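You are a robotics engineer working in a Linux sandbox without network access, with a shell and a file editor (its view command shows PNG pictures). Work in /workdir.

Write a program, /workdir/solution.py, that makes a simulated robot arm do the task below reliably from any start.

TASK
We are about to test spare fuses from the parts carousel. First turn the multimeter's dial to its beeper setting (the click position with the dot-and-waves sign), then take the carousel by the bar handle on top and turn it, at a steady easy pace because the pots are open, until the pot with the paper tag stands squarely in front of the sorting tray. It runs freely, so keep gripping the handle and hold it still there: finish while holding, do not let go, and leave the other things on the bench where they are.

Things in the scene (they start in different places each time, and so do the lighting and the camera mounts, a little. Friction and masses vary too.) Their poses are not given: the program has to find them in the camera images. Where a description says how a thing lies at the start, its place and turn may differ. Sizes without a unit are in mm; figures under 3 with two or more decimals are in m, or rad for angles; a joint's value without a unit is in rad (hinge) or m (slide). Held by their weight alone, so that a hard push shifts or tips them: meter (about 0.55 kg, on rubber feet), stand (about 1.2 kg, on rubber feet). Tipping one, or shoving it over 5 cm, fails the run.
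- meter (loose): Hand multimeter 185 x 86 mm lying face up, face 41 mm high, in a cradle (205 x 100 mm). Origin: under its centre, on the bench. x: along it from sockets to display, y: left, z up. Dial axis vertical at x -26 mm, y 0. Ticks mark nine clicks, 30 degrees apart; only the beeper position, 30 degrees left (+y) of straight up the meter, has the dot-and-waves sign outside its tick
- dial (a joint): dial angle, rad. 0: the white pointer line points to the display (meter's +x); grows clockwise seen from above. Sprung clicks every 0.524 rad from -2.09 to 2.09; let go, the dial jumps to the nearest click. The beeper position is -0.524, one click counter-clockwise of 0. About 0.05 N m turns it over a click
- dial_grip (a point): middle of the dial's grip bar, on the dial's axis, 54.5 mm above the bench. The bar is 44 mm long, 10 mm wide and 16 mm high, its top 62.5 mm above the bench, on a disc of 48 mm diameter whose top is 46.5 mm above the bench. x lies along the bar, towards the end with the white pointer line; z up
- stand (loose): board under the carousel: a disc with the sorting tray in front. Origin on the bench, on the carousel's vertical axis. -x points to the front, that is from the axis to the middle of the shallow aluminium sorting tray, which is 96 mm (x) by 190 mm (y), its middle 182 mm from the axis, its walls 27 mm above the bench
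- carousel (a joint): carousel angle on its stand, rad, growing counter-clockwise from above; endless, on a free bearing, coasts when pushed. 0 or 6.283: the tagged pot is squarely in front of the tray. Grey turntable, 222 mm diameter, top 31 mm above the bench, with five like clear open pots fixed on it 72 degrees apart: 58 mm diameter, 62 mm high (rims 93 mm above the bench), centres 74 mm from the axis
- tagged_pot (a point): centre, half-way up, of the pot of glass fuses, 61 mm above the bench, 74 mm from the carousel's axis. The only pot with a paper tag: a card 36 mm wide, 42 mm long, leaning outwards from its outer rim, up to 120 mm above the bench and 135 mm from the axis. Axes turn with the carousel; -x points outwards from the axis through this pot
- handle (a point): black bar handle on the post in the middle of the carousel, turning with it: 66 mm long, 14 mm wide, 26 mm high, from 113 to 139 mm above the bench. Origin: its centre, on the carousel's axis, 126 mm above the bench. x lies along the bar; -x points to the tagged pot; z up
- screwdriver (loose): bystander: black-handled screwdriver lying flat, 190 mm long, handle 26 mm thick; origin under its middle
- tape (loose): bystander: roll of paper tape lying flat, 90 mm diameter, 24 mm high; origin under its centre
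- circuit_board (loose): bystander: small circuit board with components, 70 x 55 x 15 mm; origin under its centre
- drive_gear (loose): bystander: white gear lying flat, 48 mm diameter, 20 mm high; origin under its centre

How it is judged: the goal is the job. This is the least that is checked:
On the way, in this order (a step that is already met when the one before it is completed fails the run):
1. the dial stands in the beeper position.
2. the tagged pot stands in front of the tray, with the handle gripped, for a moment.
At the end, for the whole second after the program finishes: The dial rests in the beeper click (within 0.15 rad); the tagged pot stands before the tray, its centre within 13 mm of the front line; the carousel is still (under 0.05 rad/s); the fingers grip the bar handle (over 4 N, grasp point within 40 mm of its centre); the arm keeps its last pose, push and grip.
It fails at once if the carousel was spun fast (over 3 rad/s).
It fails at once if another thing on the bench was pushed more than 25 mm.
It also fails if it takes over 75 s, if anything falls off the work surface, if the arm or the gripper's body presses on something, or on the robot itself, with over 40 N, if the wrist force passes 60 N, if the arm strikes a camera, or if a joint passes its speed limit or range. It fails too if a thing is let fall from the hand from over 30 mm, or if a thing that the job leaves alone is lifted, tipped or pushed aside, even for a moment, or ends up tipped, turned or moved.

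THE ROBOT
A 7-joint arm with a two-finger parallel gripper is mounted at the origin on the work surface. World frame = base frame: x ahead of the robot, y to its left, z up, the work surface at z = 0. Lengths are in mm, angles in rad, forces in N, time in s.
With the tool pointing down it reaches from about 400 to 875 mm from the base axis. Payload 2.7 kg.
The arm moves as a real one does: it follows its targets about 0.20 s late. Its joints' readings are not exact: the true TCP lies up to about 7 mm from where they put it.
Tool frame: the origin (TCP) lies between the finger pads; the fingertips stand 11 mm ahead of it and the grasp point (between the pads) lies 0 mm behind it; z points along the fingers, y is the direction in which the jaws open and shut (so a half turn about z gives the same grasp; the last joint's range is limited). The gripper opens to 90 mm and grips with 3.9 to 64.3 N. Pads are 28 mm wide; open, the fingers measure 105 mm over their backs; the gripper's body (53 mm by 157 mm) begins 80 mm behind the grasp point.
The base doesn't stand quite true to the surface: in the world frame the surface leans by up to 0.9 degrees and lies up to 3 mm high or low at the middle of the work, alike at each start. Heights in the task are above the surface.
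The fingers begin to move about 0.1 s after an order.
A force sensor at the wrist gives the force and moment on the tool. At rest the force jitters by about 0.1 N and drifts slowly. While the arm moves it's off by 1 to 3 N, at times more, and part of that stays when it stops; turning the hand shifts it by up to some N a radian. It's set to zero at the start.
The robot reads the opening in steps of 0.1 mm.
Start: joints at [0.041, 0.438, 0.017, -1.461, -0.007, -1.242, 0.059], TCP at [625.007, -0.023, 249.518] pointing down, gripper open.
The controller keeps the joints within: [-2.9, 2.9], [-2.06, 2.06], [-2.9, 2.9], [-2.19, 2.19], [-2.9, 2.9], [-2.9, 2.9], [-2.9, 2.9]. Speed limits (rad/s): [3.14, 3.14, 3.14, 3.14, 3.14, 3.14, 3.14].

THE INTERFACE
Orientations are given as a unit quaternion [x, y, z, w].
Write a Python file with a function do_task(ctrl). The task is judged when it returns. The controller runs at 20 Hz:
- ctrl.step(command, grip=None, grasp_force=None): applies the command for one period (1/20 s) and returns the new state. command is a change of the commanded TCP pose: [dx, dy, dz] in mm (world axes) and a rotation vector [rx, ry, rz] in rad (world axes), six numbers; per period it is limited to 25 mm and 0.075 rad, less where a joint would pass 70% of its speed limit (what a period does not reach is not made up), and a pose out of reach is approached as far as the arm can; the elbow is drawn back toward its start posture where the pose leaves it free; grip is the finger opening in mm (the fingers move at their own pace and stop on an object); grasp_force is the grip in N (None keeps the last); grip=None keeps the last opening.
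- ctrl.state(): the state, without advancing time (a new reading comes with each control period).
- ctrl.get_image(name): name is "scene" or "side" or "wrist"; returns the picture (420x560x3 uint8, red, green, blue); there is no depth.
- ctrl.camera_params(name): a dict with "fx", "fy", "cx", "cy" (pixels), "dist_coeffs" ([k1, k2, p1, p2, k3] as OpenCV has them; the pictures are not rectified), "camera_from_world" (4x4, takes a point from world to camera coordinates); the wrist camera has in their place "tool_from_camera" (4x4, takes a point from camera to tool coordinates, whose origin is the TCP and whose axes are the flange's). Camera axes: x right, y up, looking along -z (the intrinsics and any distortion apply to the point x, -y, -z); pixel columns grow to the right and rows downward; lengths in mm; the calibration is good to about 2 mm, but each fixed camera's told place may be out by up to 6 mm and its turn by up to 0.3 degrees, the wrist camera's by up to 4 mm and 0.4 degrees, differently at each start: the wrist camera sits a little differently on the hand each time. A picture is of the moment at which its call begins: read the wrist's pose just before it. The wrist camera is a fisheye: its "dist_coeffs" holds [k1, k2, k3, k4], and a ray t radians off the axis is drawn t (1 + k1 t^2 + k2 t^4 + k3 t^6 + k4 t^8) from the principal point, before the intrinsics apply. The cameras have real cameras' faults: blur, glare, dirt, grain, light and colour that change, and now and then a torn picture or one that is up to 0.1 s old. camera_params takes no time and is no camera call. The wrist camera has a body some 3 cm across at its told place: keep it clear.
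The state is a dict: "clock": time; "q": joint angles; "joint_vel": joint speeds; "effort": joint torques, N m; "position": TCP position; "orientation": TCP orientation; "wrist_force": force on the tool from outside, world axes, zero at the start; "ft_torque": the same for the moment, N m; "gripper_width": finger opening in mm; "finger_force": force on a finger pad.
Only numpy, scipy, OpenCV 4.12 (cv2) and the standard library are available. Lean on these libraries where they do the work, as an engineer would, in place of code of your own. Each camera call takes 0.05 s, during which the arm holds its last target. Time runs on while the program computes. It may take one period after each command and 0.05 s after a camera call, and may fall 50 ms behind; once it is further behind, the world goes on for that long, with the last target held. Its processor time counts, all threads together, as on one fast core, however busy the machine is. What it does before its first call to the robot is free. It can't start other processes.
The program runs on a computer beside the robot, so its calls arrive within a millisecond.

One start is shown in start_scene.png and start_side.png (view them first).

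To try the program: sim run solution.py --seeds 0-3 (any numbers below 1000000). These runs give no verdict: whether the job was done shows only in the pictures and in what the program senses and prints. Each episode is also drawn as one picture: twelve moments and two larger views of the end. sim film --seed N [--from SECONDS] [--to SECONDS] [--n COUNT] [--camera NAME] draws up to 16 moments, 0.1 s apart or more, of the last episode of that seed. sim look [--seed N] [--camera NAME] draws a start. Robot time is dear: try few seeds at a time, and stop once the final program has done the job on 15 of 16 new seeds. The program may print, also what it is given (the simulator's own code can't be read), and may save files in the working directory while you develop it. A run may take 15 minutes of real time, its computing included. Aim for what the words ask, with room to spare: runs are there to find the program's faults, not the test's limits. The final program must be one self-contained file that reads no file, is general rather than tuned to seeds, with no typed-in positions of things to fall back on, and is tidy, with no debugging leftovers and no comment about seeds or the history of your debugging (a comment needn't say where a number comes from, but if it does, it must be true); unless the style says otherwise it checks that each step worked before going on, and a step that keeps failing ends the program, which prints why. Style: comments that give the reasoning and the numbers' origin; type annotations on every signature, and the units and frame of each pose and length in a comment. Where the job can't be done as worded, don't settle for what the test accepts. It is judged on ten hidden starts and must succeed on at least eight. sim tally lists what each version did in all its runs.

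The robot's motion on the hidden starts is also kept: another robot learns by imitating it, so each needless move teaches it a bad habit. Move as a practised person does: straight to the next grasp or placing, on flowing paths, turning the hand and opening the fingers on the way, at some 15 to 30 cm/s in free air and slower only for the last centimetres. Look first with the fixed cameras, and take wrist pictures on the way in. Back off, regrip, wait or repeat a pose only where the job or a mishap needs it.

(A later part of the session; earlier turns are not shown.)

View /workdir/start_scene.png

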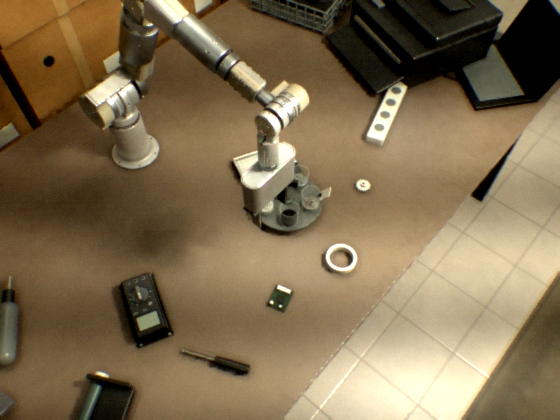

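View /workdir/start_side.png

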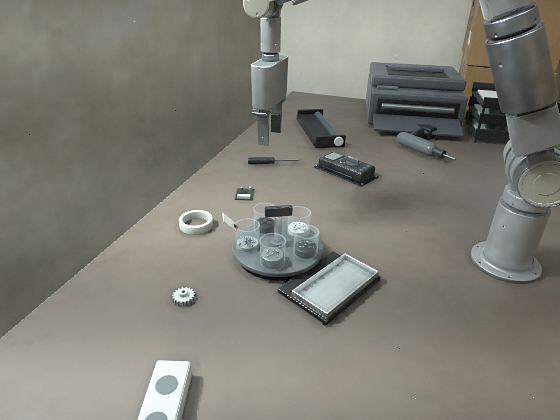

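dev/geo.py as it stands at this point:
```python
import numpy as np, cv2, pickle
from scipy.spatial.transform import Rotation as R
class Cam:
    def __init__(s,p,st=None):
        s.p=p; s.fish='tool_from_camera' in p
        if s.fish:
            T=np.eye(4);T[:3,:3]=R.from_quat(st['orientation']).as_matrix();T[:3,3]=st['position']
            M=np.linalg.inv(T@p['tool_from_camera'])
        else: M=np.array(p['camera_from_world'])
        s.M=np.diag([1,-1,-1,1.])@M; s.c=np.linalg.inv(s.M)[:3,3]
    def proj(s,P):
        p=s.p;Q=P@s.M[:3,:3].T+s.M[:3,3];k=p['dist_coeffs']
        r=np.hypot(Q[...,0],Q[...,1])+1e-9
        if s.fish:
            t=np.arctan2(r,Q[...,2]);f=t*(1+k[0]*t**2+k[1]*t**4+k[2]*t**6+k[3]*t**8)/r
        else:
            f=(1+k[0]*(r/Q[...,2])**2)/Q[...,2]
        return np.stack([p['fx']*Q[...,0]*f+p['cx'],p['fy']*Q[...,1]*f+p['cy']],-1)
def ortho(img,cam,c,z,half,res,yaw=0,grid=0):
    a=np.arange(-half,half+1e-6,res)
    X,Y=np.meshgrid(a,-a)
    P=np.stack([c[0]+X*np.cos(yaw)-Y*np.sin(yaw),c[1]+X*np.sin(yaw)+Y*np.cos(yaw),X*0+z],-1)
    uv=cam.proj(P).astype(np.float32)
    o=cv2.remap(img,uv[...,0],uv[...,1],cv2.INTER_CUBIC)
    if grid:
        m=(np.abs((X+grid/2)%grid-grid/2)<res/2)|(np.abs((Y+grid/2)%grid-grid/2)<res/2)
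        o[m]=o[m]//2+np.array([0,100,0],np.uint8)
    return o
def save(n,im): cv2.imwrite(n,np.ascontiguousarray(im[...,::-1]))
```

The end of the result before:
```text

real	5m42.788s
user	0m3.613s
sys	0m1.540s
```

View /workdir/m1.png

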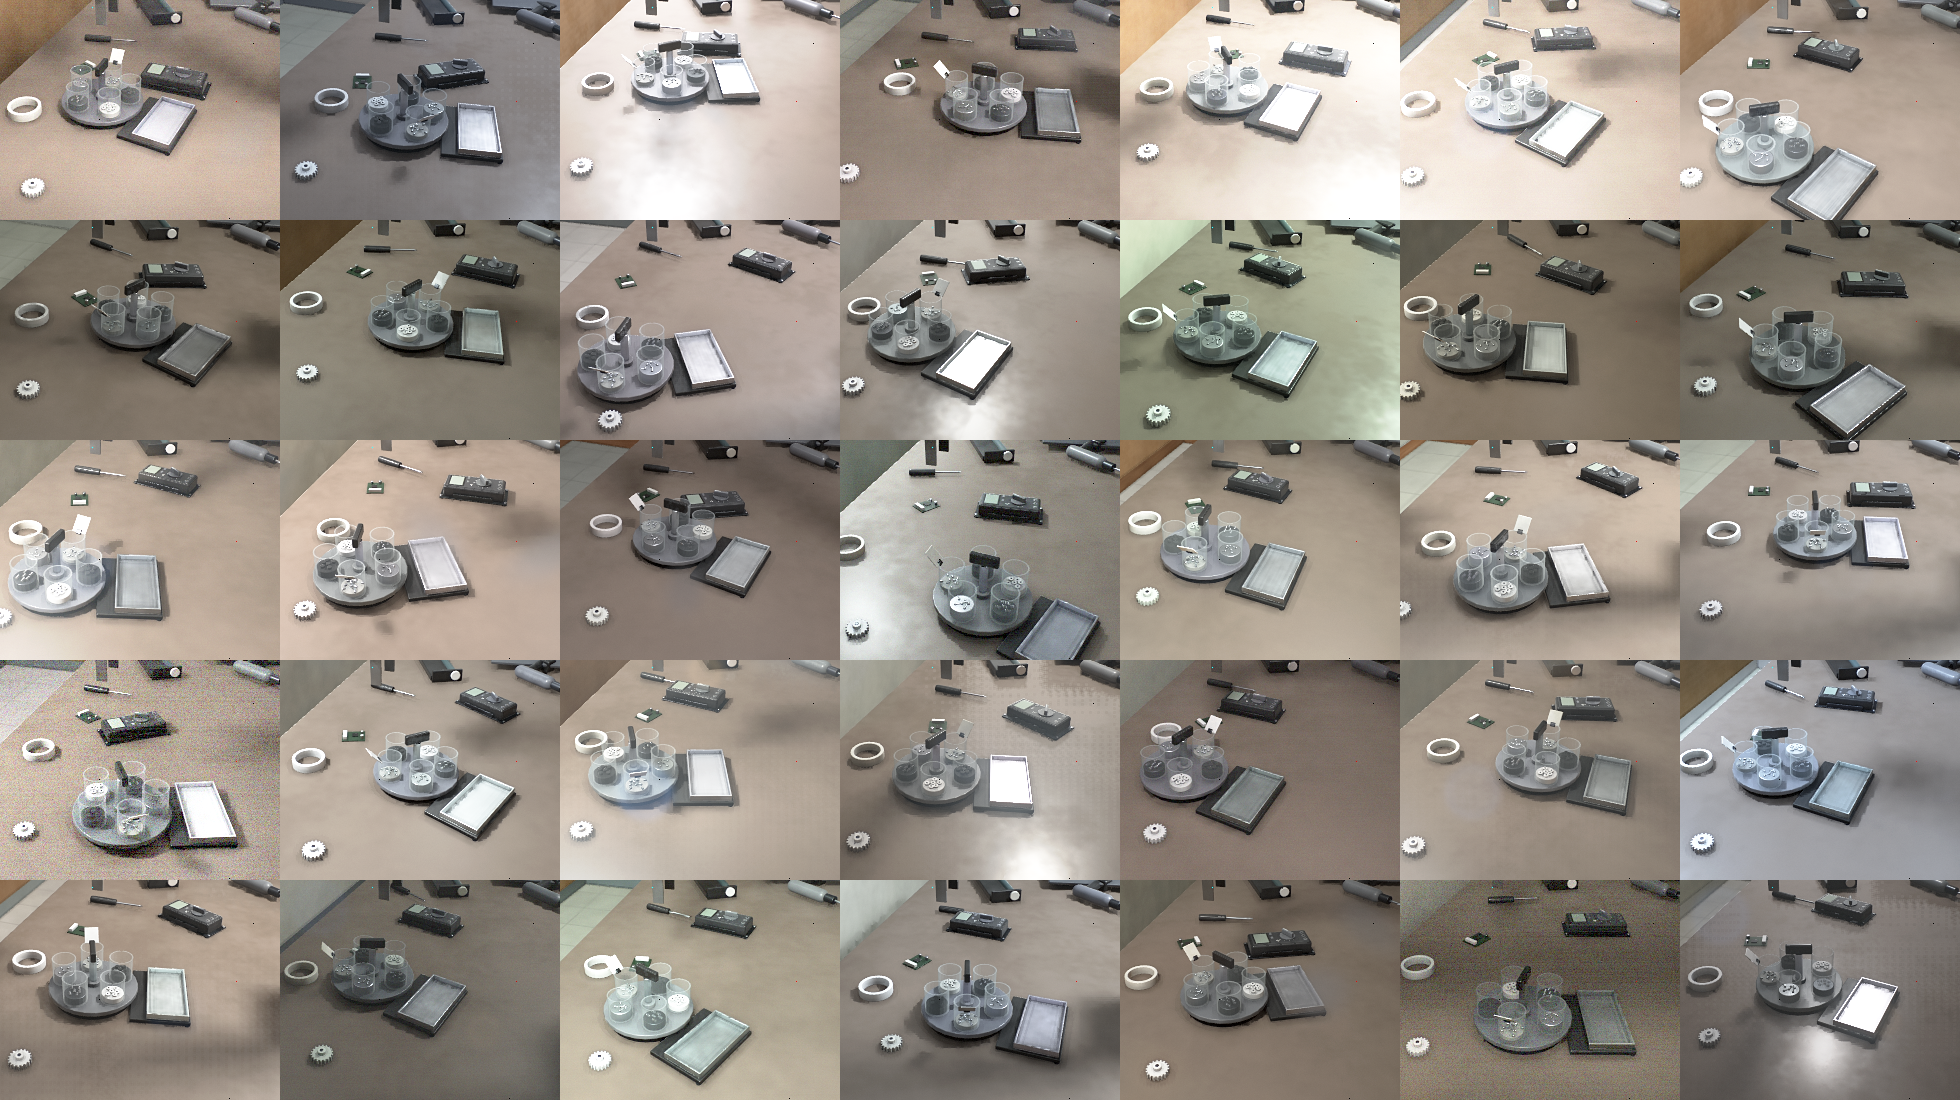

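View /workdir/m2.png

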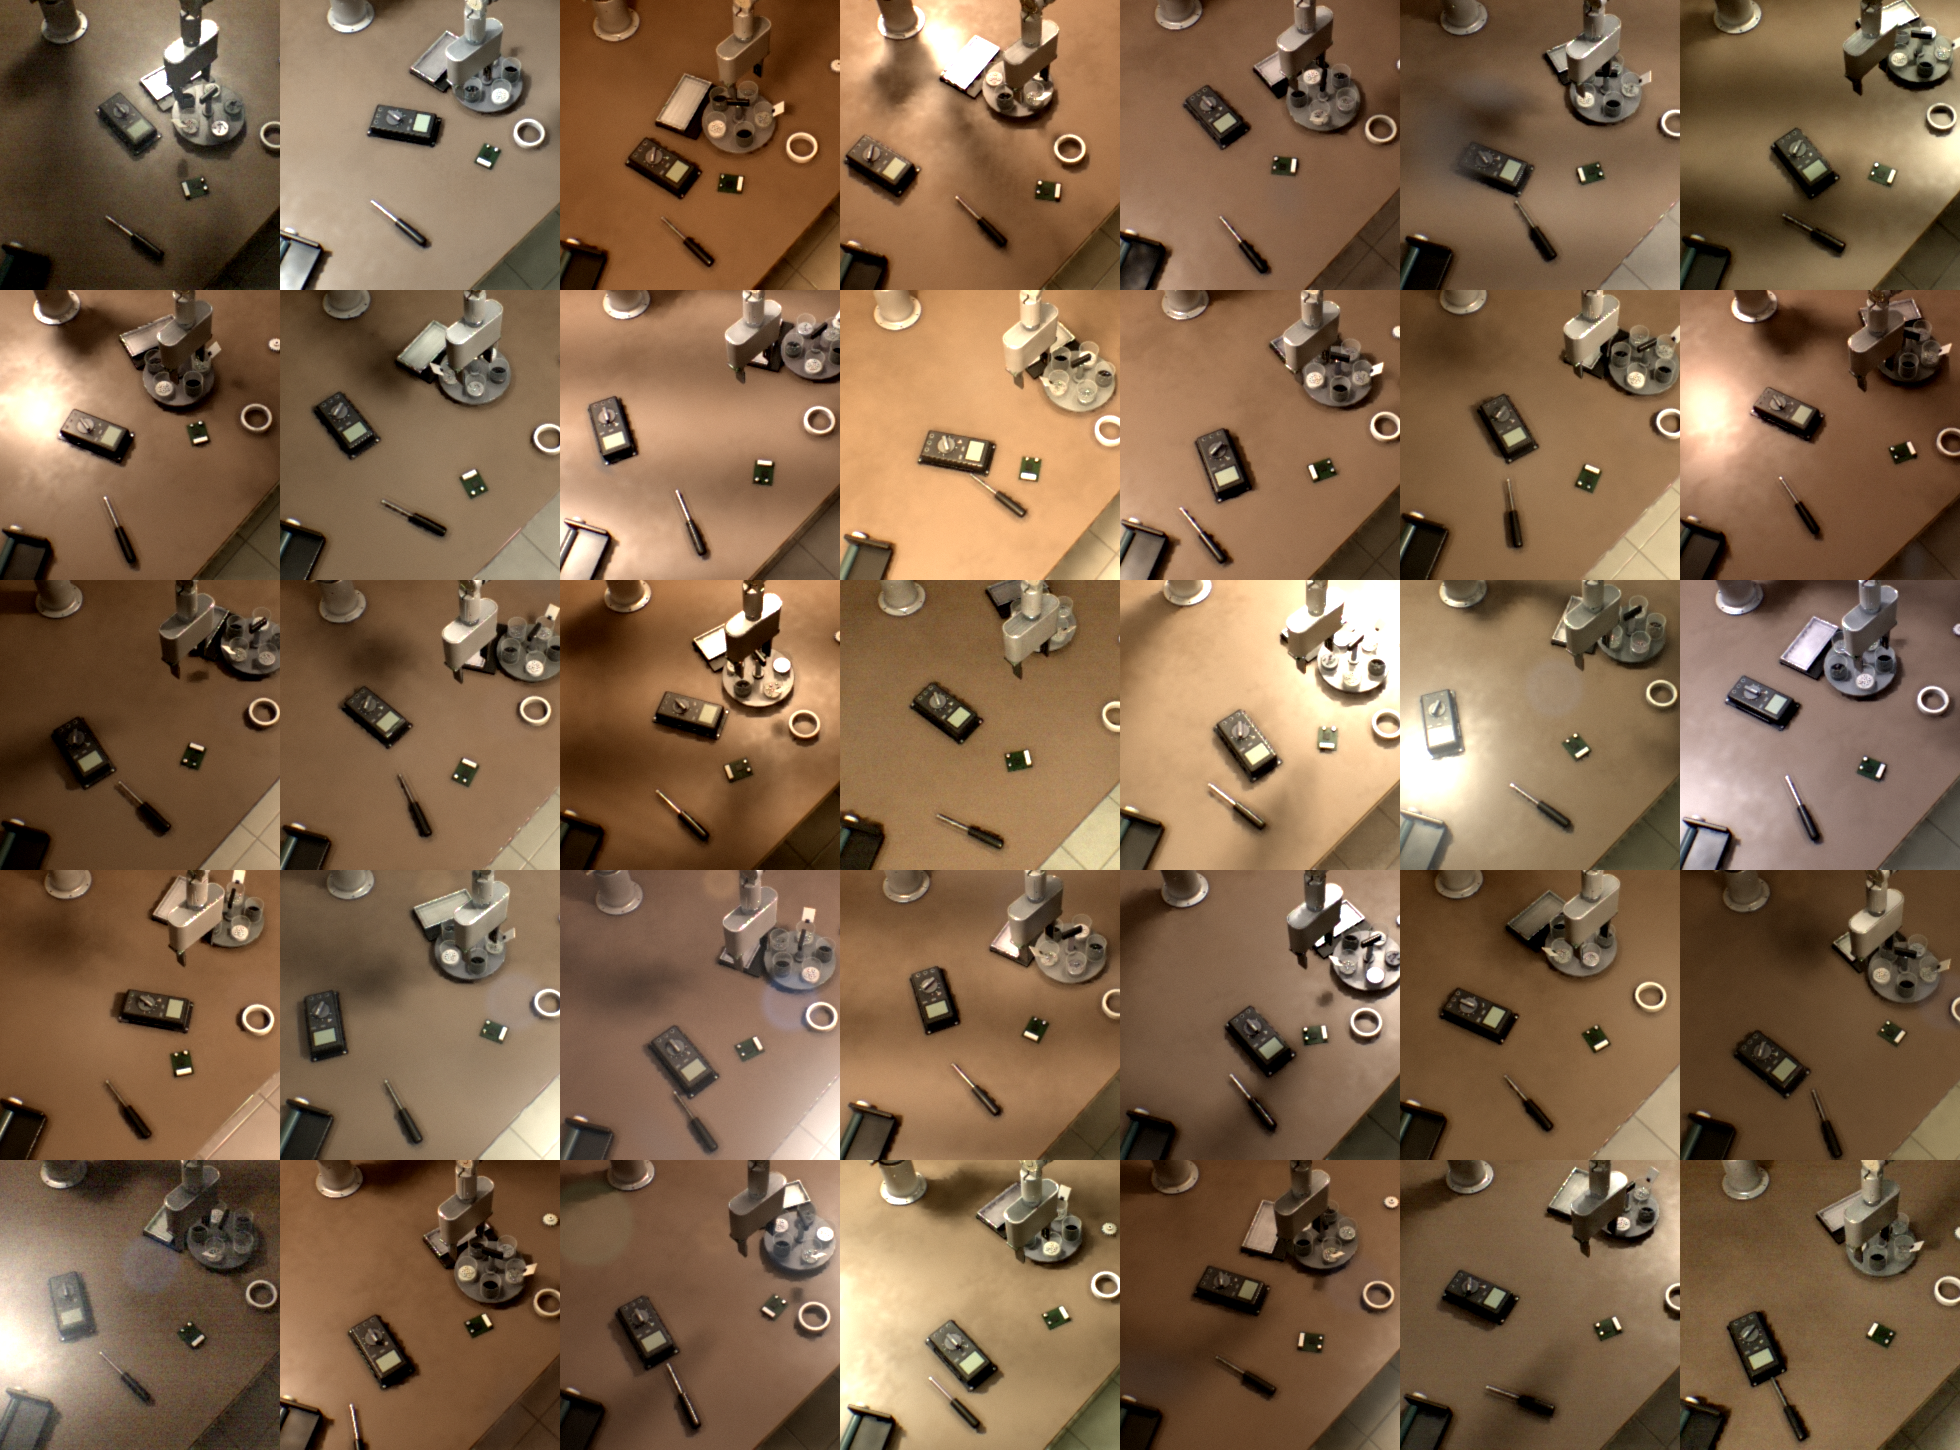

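```bash
cd /workdir; cat > dev/survey.py <<'E'
import pickle, os, numpy as np
from scipy.spatial.transform import Rotation as R
def do_task(ctrl):
    s=ctrl.state(); cams={n:ctrl.camera_params(n) for n in('scene','side','wrist')}
    log=[];shots=[]
    cur=np.array([625.007,-0.023,249.518,0.])
    def shot(n,tag):
        st=ctrl.state(); shots.append((n,tag,st,ctrl.get_image(n)))
    def go(t,T,grip=None,every=0,settle=8):
        nonlocal cur
        a=cur.copy();t=np.array(t,float);N=int(T*20)
        for i in range(1,N+1+settle):
            u=min(1,i/N);u=u*u*(3-2*u);p=a+(t-a)*u;d=p-cur;cur=p
            st=ctrl.step([d[0],d[1],d[2],0,0,d[3]],grip=grip);log.append((cur.copy(),grip,st))
            if every and i%every==0: shot('wrist','mov')
    shot('wrist','start')
    D=np.radians
    go([482,-325,170,D(-50)],2,every=5);shot('wrist','m170');shot('scene','clear');shot('side','clear')
    go([482,-325,125,D(-88)],1.,grip=45);shot('wrist','m125')
    go([482,-325,90,D(-88)],.6,grip=45);shot('wrist','m90')
    go([482,-325,200,D(-30)],1.,grip=45,settle=0)
    go([565,90,230,D(-60)],2.,grip=45,every=5);shot('wrist','c230')
    go([565,90,170,D(-60)],.6,grip=45);shot('wrist','c170')
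    go([565,90,170,D(120)],3,grip=14);shot('wrist','c170b')
    go([565,90,170,D(215)],2.5,grip=0);shot('wrist','c170c');shot('scene','lim');shot('side','lim')
    pickle.dump(dict(cams=cams,log=log,shots=shots),open('data/survey.pkl','wb'))
E
sim run dev/survey.py --seeds 0; cat > dev/v2.py <<'E'
from geo import *
d=pickle.load(open('data/survey.pkl','rb'))
np.set_printoptions(precision=2,suppress=True,linewidth=200)
for c,g,s in d['log'][::3]:
    M=R.from_quat(s['orientation']).as_matrix()
    print('%.2f'%s['clock'],c,s['position'],'%.3f'%np.arctan2(M[1,0],M[0,0]),M[:2,2],s['q'],g,'%.1f'%s['gripper_width'],s['wrist_force'])
im=[s[3] for s in d['shots'] if s[1]!='mov']
save('v.png',np.vstack([np.hstack(im[i*3:i*3+3]) for i in range(4)]))
E
python3 dev/v2.py
```

View /workdir/v.png

```text
seed 0: ran (18.3 s)
  peaks (forces smoothed over 0.04 s; joint_speed as a share of its limit): {'wrist_N': 0.93, 'joint_speed': 0.56}
seed 0 drawn, picture: /workdir/pics/film_3_0.png
1 run
0.10 [624.74  -0.62 249.37  -0.  ] [624.6    0.01 248.6 ] -0.000 [-0.  0.] [ 0.04  0.44  0.02 -1.46 -0.01 -1.24  0.06] None 89.7 [-0.01 -0.06  0.02]
0.25 [621.    -9.12 247.29  -0.02] [624.6    0.02 248.62] -0.000 [-0.  0.] [ 0.04  0.44  0.02 -1.46 -0.01 -1.24  0.06] None 89.7 [-0.06 -0.09  0.  ]
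0.45 [613.4  -26.4  243.06  -0.07] [621.4   -6.81 245.32] -0.020 [-0. -0.] [ 0.04  0.44  0.01 -1.47 -0.01 -1.23  0.07] None 89.7 [0.31 0.44 0.24]
0.60 [602.66 -50.8  237.09  -0.14] [615.49 -21.27 242.82] -0.058 [-0. -0.] [ 0.02  0.43 -0.   -1.49  0.   -1.22  0.08] None 89.7 [-0.15  0.42  0.  ]
0.80 [589.51 -80.69 229.78  -0.22] [603.87 -48.5  237.55] -0.129 [-0. -0.] [-0.    0.42 -0.03 -1.52  0.01 -1.2   0.09] None 89.7 [ 0.15  0.57 -0.31]
1.00 [ 574.67 -114.41  221.53   -0.31] [588.86 -82.98 229.31] -0.222 [-0. -0.] [-0.04  0.41 -0.06 -1.56  0.03 -1.17  0.11] None 89.7 [ 0.61 -0.49 -0.78]
1.15 [ 558.86 -150.34  212.74   -0.4 ] [ 577.84 -108.36  223.15] -0.291 [0. 0.] [-0.07  0.41 -0.08 -1.58  0.04 -1.15  0.13] None 89.7 [1.52 0.43 0.1 ]
1.35 [ 542.81 -186.8   203.82   -0.5 ] [ 559.38 -149.88  213.32] -0.401 [-0. -0.] [-0.12  0.4  -0.12 -1.61  0.05 -1.13  0.15] None 89.7 [ 0.52 -0.01 -1.23]
1.50 [ 527.25 -222.18  195.16   -0.6 ] [ 547.48 -178.14  208.29] -0.478 [ 0. -0.] [-0.15  0.4  -0.14 -1.63  0.06 -1.11  0.17] None 89.7 [ 1.83  0.69 -0.11]
1.70 [ 512.89 -254.8   187.18   -0.68] [ 529.79 -218.14  199.59] -0.585 [ 0.01 -0.  ] [-0.21  0.41 -0.17 -1.64  0.08 -1.09  0.19] None 89.7 [ 1.56 -0.47  0.01]
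1.90 [ 500.46 -283.05  180.27   -0.76] [ 513.2  -255.38  188.06] -0.685 [ 0. -0.] [-0.27  0.43 -0.19 -1.65  0.09 -1.07  0.2 ] None 89.7 [ 1.93 -1.82 -0.21]
2.05 [ 490.69 -305.26  174.83   -0.82] [ 503.1  -277.23  181.74] -0.745 [0. 0.] [-0.3   0.44 -0.2  -1.65  0.1  -1.06  0.22] None 89.7 [ 2.89 -0.81  0.13]
2.25 [ 484.29 -319.79  171.27   -0.86] [ 489.78 -302.74  173.93] -0.815 [-0.  0.] [-0.34  0.46 -0.21 -1.65  0.1  -1.05  0.23] None 89.7 [ 2.04 -1.58  0.37]
2.40 [ 482.   -325.    170.     -0.87] [ 483.51 -314.43  170.29] -0.848 [-0.  0.] [-0.37  0.46 -0.21 -1.65  0.11 -1.05  0.24] None 89.7 [ 1.91 -1.32 -0.66]
2.60 [ 482.   -325.    170.     -0.87] [ 479.99 -325.18  170.08] -0.875 [-0. -0.] [-0.39  0.47 -0.21 -1.64  0.11 -1.04  0.25] None 89.7 [ 2.04 -1.66 -0.07]
2.80 [ 482.   -325.    170.     -0.87] [ 481.11 -325.5   169.28] -0.878 [-0.  0.] [-0.4   0.47 -0.2  -1.64  0.1  -1.04  0.25] None 89.7 [ 2.33 -1.44 -0.34]
3.10 [ 482.   -325.    169.67   -0.88] [ 482.78 -325.34  168.35] -0.873 [-0.  0.] [-0.41  0.47 -0.18 -1.64  0.09 -1.04  0.26] 45 89.7 [ 2.26 -1.25 -0.07]
3.25 [ 482.   -325.    165.32   -0.94] [ 483.24 -325.69  168.18] -0.882 [-0.  0.] [-0.41  0.47 -0.18 -1.64  0.09 -1.04  0.27] 45 82.2 [ 2.13 -1.58  0.11]
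3.40 [ 482.   -325.    157.32   -1.06] [ 484.04 -326.36  167.4 ] -0.930 [ 0. -0.] [-0.41  0.47 -0.18 -1.65  0.09 -1.03  0.32] 45 64.9 [ 1.76 -1.79  0.25]
3.55 [ 482.  -325.   147.5   -1.2] [ 485.42 -326.47  164.51] -1.025 [ 0.01 -0.01] [-0.4   0.47 -0.18 -1.65  0.1  -1.02  0.41] 45 47.9 [ 2.54 -2.24 -0.17]
3.70 [ 482.   -325.    137.68   -1.35] [ 485.36 -326.71  156.08] -1.157 [ 0.01 -0.01] [-0.39  0.48 -0.2  -1.66  0.11 -1.    0.53] 45 45.1 [ 2.33 -2.62  0.36]
3.85 [ 482.   -325.    129.68   -1.47] [ 485.32 -326.69  146.34] -1.296 [ 0.01 -0.  ] [-0.38  0.5  -0.22 -1.66  0.13 -0.98  0.65] 45 45.0 [ 2.95 -2.85  0.22]
4.00 [ 482.   -325.    125.33   -1.53] [ 485.26 -326.67  137.82] -1.417 [ 0.01 -0.  ] [-0.37  0.51 -0.24 -1.66  0.14 -0.97  0.77] 45 45.0 [ 1.9  -2.68 -0.15]
4.15 [ 482.   -325.    125.     -1.54] [ 485.13 -326.72  132.39] -1.493 [ 0.01 -0.  ] [-0.36  0.52 -0.24 -1.67  0.15 -0.96  0.84] 45 45.0 [ 2.59 -3.56 -0.23]
4.30 [ 482.   -325.    125.     -1.54] [ 484.07 -326.41  129.71] -1.524 [ 0.01 -0.  ] [-0.36  0.52 -0.24 -1.67  0.15 -0.96  0.87] 45 45.0 [ 2.67 -3.52  0.16]
4.45 [ 482.   -325.    125.     -1.54] [ 482.3  -325.93  127.55] -1.537 [ 0. -0.] [-0.37  0.52 -0.24 -1.68  0.15 -0.95  0.88] 45 45.0 [ 2.38 -3.5  -0.27]
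4.65 [ 482.   -325.    119.53   -1.54] [ 482.47 -324.66  125.17] -1.537 [0. 0.] [-0.38  0.52 -0.22 -1.68  0.14 -0.95  0.89] 45 45.0 [ 2.55 -3.42  0.02]
4.80 [ 482.   -325.    107.5    -1.54] [ 482.54 -325.03  121.04] -1.536 [ 0. -0.] [-0.38  0.53 -0.21 -1.68  0.13 -0.94  0.89] 45 45.0 [ 2.28 -3.61  0.09]
4.95 [ 482.   -325.     95.47   -1.54] [ 482.19 -325.03  110.72] -1.536 [ 0. -0.] [-0.39  0.54 -0.2  -1.7   0.13 -0.92  0.89] 45 45.0 [ 2.63 -3.31  0.08]
5.10 [ 482.   -325.     90.     -1.54] [ 481.8  -324.9    98.98] -1.536 [-0.  0.] [-0.4   0.55 -0.19 -1.71  0.13 -0.9   0.9 ] 45 45.0 [ 1.91 -3.37 -0.64]
5.25 [ 482.   -325.     90.     -1.54] [ 481.62 -324.82   91.91] -1.536 [-0.  0.] [-0.41  0.56 -0.18 -1.71  0.12 -0.88  0.9 ] 45 45.0 [ 2.34 -3.99 -0.07]
5.40 [ 482.   -325.     90.     -1.54] [ 481.88 -325.     90.16] -1.536 [-0.  0.] [-0.41  0.56 -0.17 -1.72  0.12 -0.88  0.9 ] 45 45.0 [ 2.31 -3.23 -0.17]
5.60 [ 482.   -325.     90.8    -1.53] [ 481.68 -324.85   88.71] -1.536 [-0.  0.] [-0.42  0.56 -0.16 -1.72  0.11 -0.88  0.91] 45 45.0 [ 2.33 -3.55  0.01]
5.75 [ 482.   -325.    101.44   -1.43] [ 481.53 -325.     88.1 ] -1.525 [-0.  0.] [-0.43  0.56 -0.15 -1.72  0.1  -0.88  0.9 ] 45 45.0 [ 2.38 -3.55 -0.38]
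5.90 [ 482.   -325.    120.99   -1.25] [ 481.73 -325.23   95.16] -1.447 [-0.  0.] [-0.44  0.54 -0.13 -1.72  0.09 -0.89  0.84] 45 45.0 [ 2.51 -4.14  0.07]
6.05 [ 482.   -325.    145.     -1.03] [ 479.37 -323.72  109.94] -1.296 [-0.01  0.  ] [-0.47  0.51 -0.09 -1.72  0.06 -0.92  0.71] 45 45.0 [ 2.59 -2.73 -0.2 ]
6.20 [ 482.   -325.    169.01   -0.81] [ 478.72 -323.11  131.14] -1.096 [-0.01  0.01] [-0.5   0.48 -0.05 -1.71  0.03 -0.96  0.54] 45 45.0 [ 2.09 -2.22  0.12]
6.35 [ 482.   -325.    188.56   -0.63] [ 479.35 -323.36  154.75] -0.883 [-0.01  0.  ] [-0.54  0.44  0.   -1.7   0.   -1.01  0.35] 45 45.0 [ 1.62 -1.82  0.57]
6.50 [ 482.   -325.    199.2    -0.53] [ 479.78 -323.58  175.38] -0.699 [-0.01  0.  ] [-0.57  0.42  0.04 -1.68 -0.02 -1.05  0.18] 45 45.0 [ 0.73 -1.31 -0.27]
6.65 [ 482.6  -321.99  200.22   -0.53] [ 480.11 -323.69  188.63] -0.583 [-0.  0.] [-0.58  0.4   0.06 -1.67 -0.03 -1.08  0.07] 45 45.0 [ 1.98 -0.98  0.13]
6.80 [ 485.57 -307.17  201.29   -0.55] [ 479.72 -322.38  193.89] -0.548 [-0.01  0.  ] [-0.58  0.39  0.06 -1.67 -0.03 -1.09  0.04] 45 45.0 [ 0.67 -1.7  -0.23]
7.00 [ 490.63 -281.84  203.12   -0.58] [ 487.26 -310.25  201.33] -0.548 [ 0. -0.] [-0.56  0.38  0.06 -1.67 -0.03 -1.09  0.06] 45 45.0 [ 1.6  -1.5   0.52]
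7.20 [ 497.38 -248.11  205.56   -0.62] [ 494.53 -279.01  204.53] -0.575 [ 0. -0.] [-0.5   0.36  0.06 -1.69 -0.03 -1.09  0.14] 45 45.0 [ 1.3  -0.25  0.1 ]
7.35 [ 505.39 -208.07  208.45   -0.67] [ 498.72 -254.34  206.54] -0.607 [-0. -0.] [-0.46  0.34  0.06 -1.71 -0.03 -1.09  0.22] 45 45.0 [ 2.06 -1.64  0.56]
7.55 [ 514.23 -163.84  211.65   -0.73] [ 507.32 -209.39  209.9 ] -0.662 [-0. -0.] [-0.38  0.32  0.06 -1.73 -0.03 -1.09  0.35] 45 45.0 [ 2.25 -0.79 -0.23]
7.70 [ 523.5  -117.5   215.     -0.79] [ 514.16 -175.85  212.46] -0.711 [-0. -0.] [-0.31  0.31  0.06 -1.74 -0.03 -1.09  0.47] 45 45.0 [ 1.5  -1.05 -0.79]
7.90 [532.77 -71.16 218.35  -0.84] [ 524.61 -128.12  216.35] -0.780 [ 0.   -0.01] [-0.22  0.3   0.06 -1.75 -0.03 -1.09  0.63] 45 45.0 [ 2.05 -1.28  0.61]
8.10 [541.61 -26.93 221.55  -0.9 ] [532.82 -73.49 217.91] -0.848 [-0. -0.] [-0.13  0.29  0.07 -1.75 -0.03 -1.1   0.8 ] 45 45.0 [ 2.32 -0.39  0.39]
8.25 [549.62  13.11 224.44  -0.95] [537.9  -38.63 220.39] -0.893 [-0. -0.] [-0.07  0.29  0.08 -1.74 -0.03 -1.11  0.91] 45 45.0 [ 2.26 -2.55 -0.34]
8.45 [556.37  46.84 226.88  -0.99] [547.9    8.17 227.51] -0.949 [0.01 0.  ] [ 0.01  0.3   0.09 -1.72 -0.03 -1.12  1.05] 45 45.0 [ 1.41 -1.52  0.36]
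8.60 [561.43  72.17 228.71  -1.02] [553.12  35.45 229.68] -0.986 [0.01 0.  ] [ 0.05  0.31  0.09 -1.7  -0.03 -1.13  1.14] 45 45.0 [ 2.45 -2.44 -0.52]
8.80 [564.4   86.99 229.78  -1.04] [559.13  65.84 231.88] -1.022 [0.01 0.  ] [ 0.1   0.32  0.09 -1.68 -0.03 -1.14  1.23] 45 45.0 [ 2.62 -1.67 -0.35]
9.00 [565.    90.   230.    -1.05] [563.03  84.26 232.48] -1.041 [0.01 0.  ] [ 0.13  0.33  0.09 -1.66 -0.03 -1.15  1.28] 45 45.0 [ 2.24 -2.06  0.47]
9.15 [565.    90.   230.    -1.05] [564.31  90.36 231.06] -1.043 [0. 0.] [ 0.14  0.34  0.09 -1.65 -0.03 -1.15  1.29] 45 45.0 [ 2.47 -1.99  0.03]
9.35 [565.    90.   230.    -1.05] [564.91  91.57 230.11] -1.043 [ 0. -0.] [ 0.15  0.34  0.09 -1.65 -0.03 -1.15  1.29] 45 45.0 [ 2.5  -1.99 -0.07]
9.55 [565.    90.   225.56  -1.05] [565.27  89.33 230.07] -1.047 [ 0. -0.] [ 0.16  0.34  0.08 -1.65 -0.03 -1.15  1.29] 45 45.0 [ 2.48 -2.17  0.01]
9.70 [565.    90.   207.43  -1.05] [565.71  89.8  227.87] -1.049 [-0. -0.] [ 0.16  0.35  0.07 -1.65 -0.03 -1.15  1.29] 45 45.0 [ 2.   -2.04  0.37]
9.85 [565.    90.   185.56  -1.05] [567.54  90.38 214.25] -1.049 [0. 0.] [ 0.16  0.36  0.07 -1.66 -0.03 -1.11  1.29] 45 45.0 [ 2.29 -1.93  0.86]
10.00 [565.    90.   171.18  -1.05] [565.63  90.09 192.46] -1.049 [-0. -0.] [ 0.17  0.38  0.06 -1.69 -0.03 -1.07  1.29] 45 45.0 [ 2.21 -1.29 -0.6 ]
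10.15 [565.    90.   170.    -1.05] [564.68  89.92 176.31] -1.049 [-0. -0.] [ 0.17  0.4   0.05 -1.71 -0.02 -1.04  1.29] 45 45.0 [ 2.37 -1.4  -0.92]
10.30 [565.    90.   170.    -1.05] [564.89  89.96 171.24] -1.049 [-0. -0.] [ 0.18  0.4   0.05 -1.71 -0.02 -1.03  1.28] 45 45.0 [ 2.36 -2.19  0.02]
10.45 [565.    90.   170.    -1.05] [565.2   90.02 170.6 ] -1.049 [ 0. -0.] [ 0.18  0.4   0.05 -1.71 -0.02 -1.02  1.28] 45 45.0 [ 2.28 -1.9   0.02]
10.65 [565.    90.   170.    -1.02] [565.    89.96 170.22] -1.047 [ 0. -0.] [ 0.18  0.41  0.04 -1.71 -0.02 -1.02  1.28] 14 42.4 [ 2.42 -2.04  0.24]
10.80 [565.    90.   170.    -0.96] [564.98  89.95 170.12] -1.028 [ 0. -0.] [ 0.19  0.41  0.04 -1.71 -0.02 -1.02  1.26] 14 26.2 [ 1.98 -2.22  0.21]
10.95 [565.    90.   170.    -0.86] [564.7   89.5  169.83] -0.977 [-0. -0.] [ 0.18  0.41  0.04 -1.71 -0.02 -1.02  1.21] 14 14.8 [ 2.58 -2.33 -0.04]
11.10 [565.    90.   170.    -0.72] [563.84  89.87 168.45] -0.889 [-0.  0.] [ 0.18  0.41  0.05 -1.72 -0.02 -1.02  1.12] 14 14.0 [ 2.08 -2.1  -0.2 ]
11.25 [565.    90.   170.    -0.56] [563.5   89.99 166.85] -0.764 [-0.01  0.  ] [ 0.16  0.41  0.07 -1.72 -0.03 -1.02  1.01] 14 14.0 [ 1.92 -0.96  0.21]
11.40 [565.    90.   170.    -0.37] [563.08  89.92 164.95] -0.610 [-0.01  0.  ] [ 0.14  0.41  0.1  -1.72 -0.04 -1.02  0.86] 14 14.0 [ 1.79 -1.13 -0.51]
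11.55 [565.    90.   170.    -0.16] [562.91  89.88 164.47] -0.431 [-0.01  0.  ] [ 0.12  0.4   0.12 -1.73 -0.05 -1.02  0.69] 14 14.0 [ 1.05 -0.5  -0.07]
11.70 [565.    90.   170.     0.06] [563.16  89.95 164.43] -0.232 [-0.01  0.  ] [ 0.1   0.4   0.15 -1.73 -0.06 -1.02  0.5 ] 14 14.0 [ 0.39 -0.67  0.36]
11.85 [565.    90.   170.     0.29] [563.13  89.97 164.4 ] -0.017 [-0.01  0.  ] [ 0.07  0.4   0.18 -1.74 -0.08 -1.02  0.3 ] 14 14.0 [-0.32 -0.5   0.47]
12.00 [565.    90.   170.     0.52] [563.14  90.03 164.36] 0.205 [-0.01  0.  ] [ 0.05  0.39  0.21 -1.75 -0.09 -1.02  0.09] 14 14.0 [-0.42 -0.46 -0.44]
12.15 [565.    90.   170.     0.76] [563.18  90.08 164.34] 0.430 [-0.01  0.  ] [ 0.03  0.39  0.24 -1.75 -0.1  -1.02 -0.12] 14 14.0 [-0.65 -0.19 -0.08]
12.30 [565.    90.   170.     0.99] [563.25  90.14 164.32] 0.654 [-0.01  0.  ] [ 0.01  0.39  0.27 -1.76 -0.11 -1.02 -0.34] 14 14.0 [-2.24 -0.01 -0.15]
12.45 [565.    90.   170.     1.21] [563.34  90.19 164.3 ] 0.879 [-0.01  0.  ] [-0.01  0.39  0.3  -1.76 -0.12 -1.02 -0.55] 14 14.0 [-3.49 -0.45  0.72]
12.60 [565.    90.   170.     1.42] [563.45  90.28 164.29] 1.100 [-0.01  0.  ] [-0.03  0.38  0.32 -1.77 -0.13 -1.02 -0.76] 14 14.0 [-2.83 -0.43  0.51]
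12.75 [565.   90.  170.    1.6] [563.57  90.37 164.28] 1.310 [-0.01  0.  ] [-0.05  0.38  0.34 -1.77 -0.14 -1.02 -0.96] 14 14.0 [-4.12 -1.93  0.62]
12.90 [565.    90.   170.     1.77] [563.67  90.46 164.28] 1.502 [-0.01  0.  ] [-0.06  0.38  0.36 -1.77 -0.15 -1.02 -1.15] 14 14.0 [-3.76 -2.21 -0.2 ]
13.05 [565.   90.  170.    1.9] [563.73  90.53 164.27] 1.673 [-0.01  0.  ] [-0.07  0.38  0.37 -1.77 -0.15 -1.02 -1.32] 14 14.0 [-3.61 -3.08  0.25]
13.20 [565.    90.   170.     2.01] [563.77  90.59 164.28] 1.817 [-0.01  0.  ] [-0.07  0.38  0.38 -1.78 -0.15 -1.02 -1.46] 14 14.0 [-3.82 -3.17  0.47]
13.35 [565.    90.   170.     2.07] [563.76  90.63 164.27] 1.930 [-0.01  0.  ] [-0.08  0.38  0.38 -1.78 -0.15 -1.02 -1.57] 14 14.0 [-3.36 -3.57  0.32]
13.50 [565.    90.   170.     2.09] [563.67  91.16 164.27] 2.010 [-0.01  0.  ] [-0.07  0.38  0.38 -1.78 -0.15 -1.02 -1.65] 14 14.0 [-3.78 -3.19  0.03]
13.65 [565.    90.   170.     2.09] [562.83  90.03 163.95] 2.050 [-0.01  0.  ] [-0.06  0.38  0.36 -1.78 -0.15 -1.02 -1.69] 14 14.0 [-3.67 -4.06 -0.1 ]
13.80 [565.    90.   170.     2.09] [562.19  89.49 165.24] 2.060 [-0.01 -0.  ] [-0.05  0.38  0.34 -1.77 -0.14 -1.02 -1.71] 14 14.0 [-3.82 -4.3   0.19]
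14.00 [565.   90.  170.    2.1] [564.44  89.92 168.8 ] 2.063 [-0. -0.] [-0.03  0.38  0.32 -1.77 -0.13 -1.02 -1.72] 0 14.0 [-3.73 -3.63  0.27]
14.15 [565.    90.   170.     2.12] [564.93  90.08 169.74] 2.067 [0. 0.] [-0.02  0.38  0.3  -1.76 -0.13 -1.02 -1.73] 0 6.6 [-3.75 -3.49 -0.11]
14.30 [565.    90.   170.     2.18] [565.18  90.04 170.43] 2.090 [0. 0.] [-0.01  0.38  0.29 -1.76 -0.12 -1.02 -1.76] 0 0.5 [-3.6  -3.8  -0.04]
14.45 [565.    90.   170.     2.27] [565.29  90.   170.82] 2.139 [0. 0.] [-0.    0.38  0.28 -1.76 -0.12 -1.02 -1.81] 0 0.5 [-3.58 -4.1  -0.34]
14.60 [565.    90.   170.     2.37] [565.29  89.97 170.93] 2.214 [0. 0.] [-0.    0.38  0.28 -1.76 -0.12 -1.02 -1.89] 0 0.5 [-3.46 -4.15 -0.1 ]
14.75 [565.   90.  170.    2.5] [565.3   89.97 170.93] 2.311 [0. 0.] [-0.    0.38  0.28 -1.76 -0.12 -1.02 -1.99] 0 0.5 [-3.37 -4.8  -0.08]
14.90 [565.    90.   170.     2.63] [565.32  89.9  170.94] 2.425 [0. 0.] [-0.    0.38  0.28 -1.76 -0.12 -1.02 -2.1 ] 0 0.5 [-3.52 -4.77 -0.42]
15.05 [565.    90.   170.     2.77] [565.67  89.8  170.98] 2.553 [0. 0.] [-0.01  0.38  0.29 -1.76 -0.12 -1.02 -2.23] 0 0.5 [-3.13 -5.61  0.41]
15.20 [565.    90.   170.     2.92] [566.34  90.67 171.14] 2.693 [0. 0.] [-0.01  0.38  0.3  -1.76 -0.12 -1.02 -2.37] 0 0.5 [-2.38 -5.72 -0.16]
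15.35 [565.    90.   170.     3.07] [567.27  90.86 171.37] 2.839 [0. 0.] [-0.02  0.38  0.3  -1.76 -0.13 -1.02 -2.51] 0 0.5 [-1.94 -6.09 -0.59]
15.50 [565.    90.   170.     3.22] [568.51  91.02 172.2 ] 2.986 [0.01 0.  ] [-0.03  0.38  0.32 -1.76 -0.13 -1.02 -2.65] 0 0.5 [-1.2  -6.09  0.57]
15.65 [565.    90.   170.     3.35] [568.9   90.62 172.35] 3.129 [0.01 0.  ] [-0.06  0.37  0.35 -1.76 -0.14 -1.02 -2.78] 0 0.5 [-0.75 -6.66 -0.32]
15.80 [565.    90.   170.     3.47] [568.46  89.82 171.13] -3.020 [0. 0.] [-0.17  0.37  0.5  -1.79 -0.2  -1.03 -2.86] 0 0.5 [-0.68 -5.79 -0.01]
15.95 [565.    90.   170.     3.58] [567.99  90.65 172.66] -2.893 [0. 0.] [-0.37  0.37  0.76 -1.83 -0.29 -1.05 -2.88] 0 0.5 [-0.31 -5.65  0.12]
16.10 [565.    90.   170.     3.66] [567.69  90.54 172.49] -2.782 [ 0. -0.] [-0.54  0.4   1.   -1.87 -0.39 -1.08 -2.89] 0 0.5 [ 0.26 -5.99 -0.1 ]
16.25 [565.    90.   170.     3.72] [567.45  90.28 172.12] -2.693 [ 0. -0.] [-0.66  0.45  1.18 -1.89 -0.47 -1.11 -2.89] 0 0.5 [ 0.38 -6.3  -0.04]
16.40 [565.    90.   170.     3.75] [567.44  90.4  172.31] -2.627 [ 0. -0.] [-0.73  0.49  1.3  -1.9  -0.53 -1.15 -2.89] 0 0.5 [-0.1  -6.22  0.04]
16.55 [565.    90.   170.     3.75] [567.52  90.65 172.64] -2.590 [0. 0.] [-0.77  0.52  1.36 -1.91 -0.56 -1.17 -2.89] 0 0.5 [ 0.49 -5.65 -0.11]
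16.70 [565.    90.   170.     3.75] [566.55  90.67 171.92] -2.572 [ 0. -0.] [-0.78  0.54  1.38 -1.92 -0.58 -1.18 -2.89] 0 0.5 [ 0.33 -5.59 -0.13]
16.85 [565.    90.   170.     3.75] [565.57  90.53 170.91] -2.566 [ 0. -0.] [-0.78  0.54  1.39 -1.92 -0.58 -1.18 -2.89] 0 0.5 [ 0.65 -5.78 -0.  ]
```

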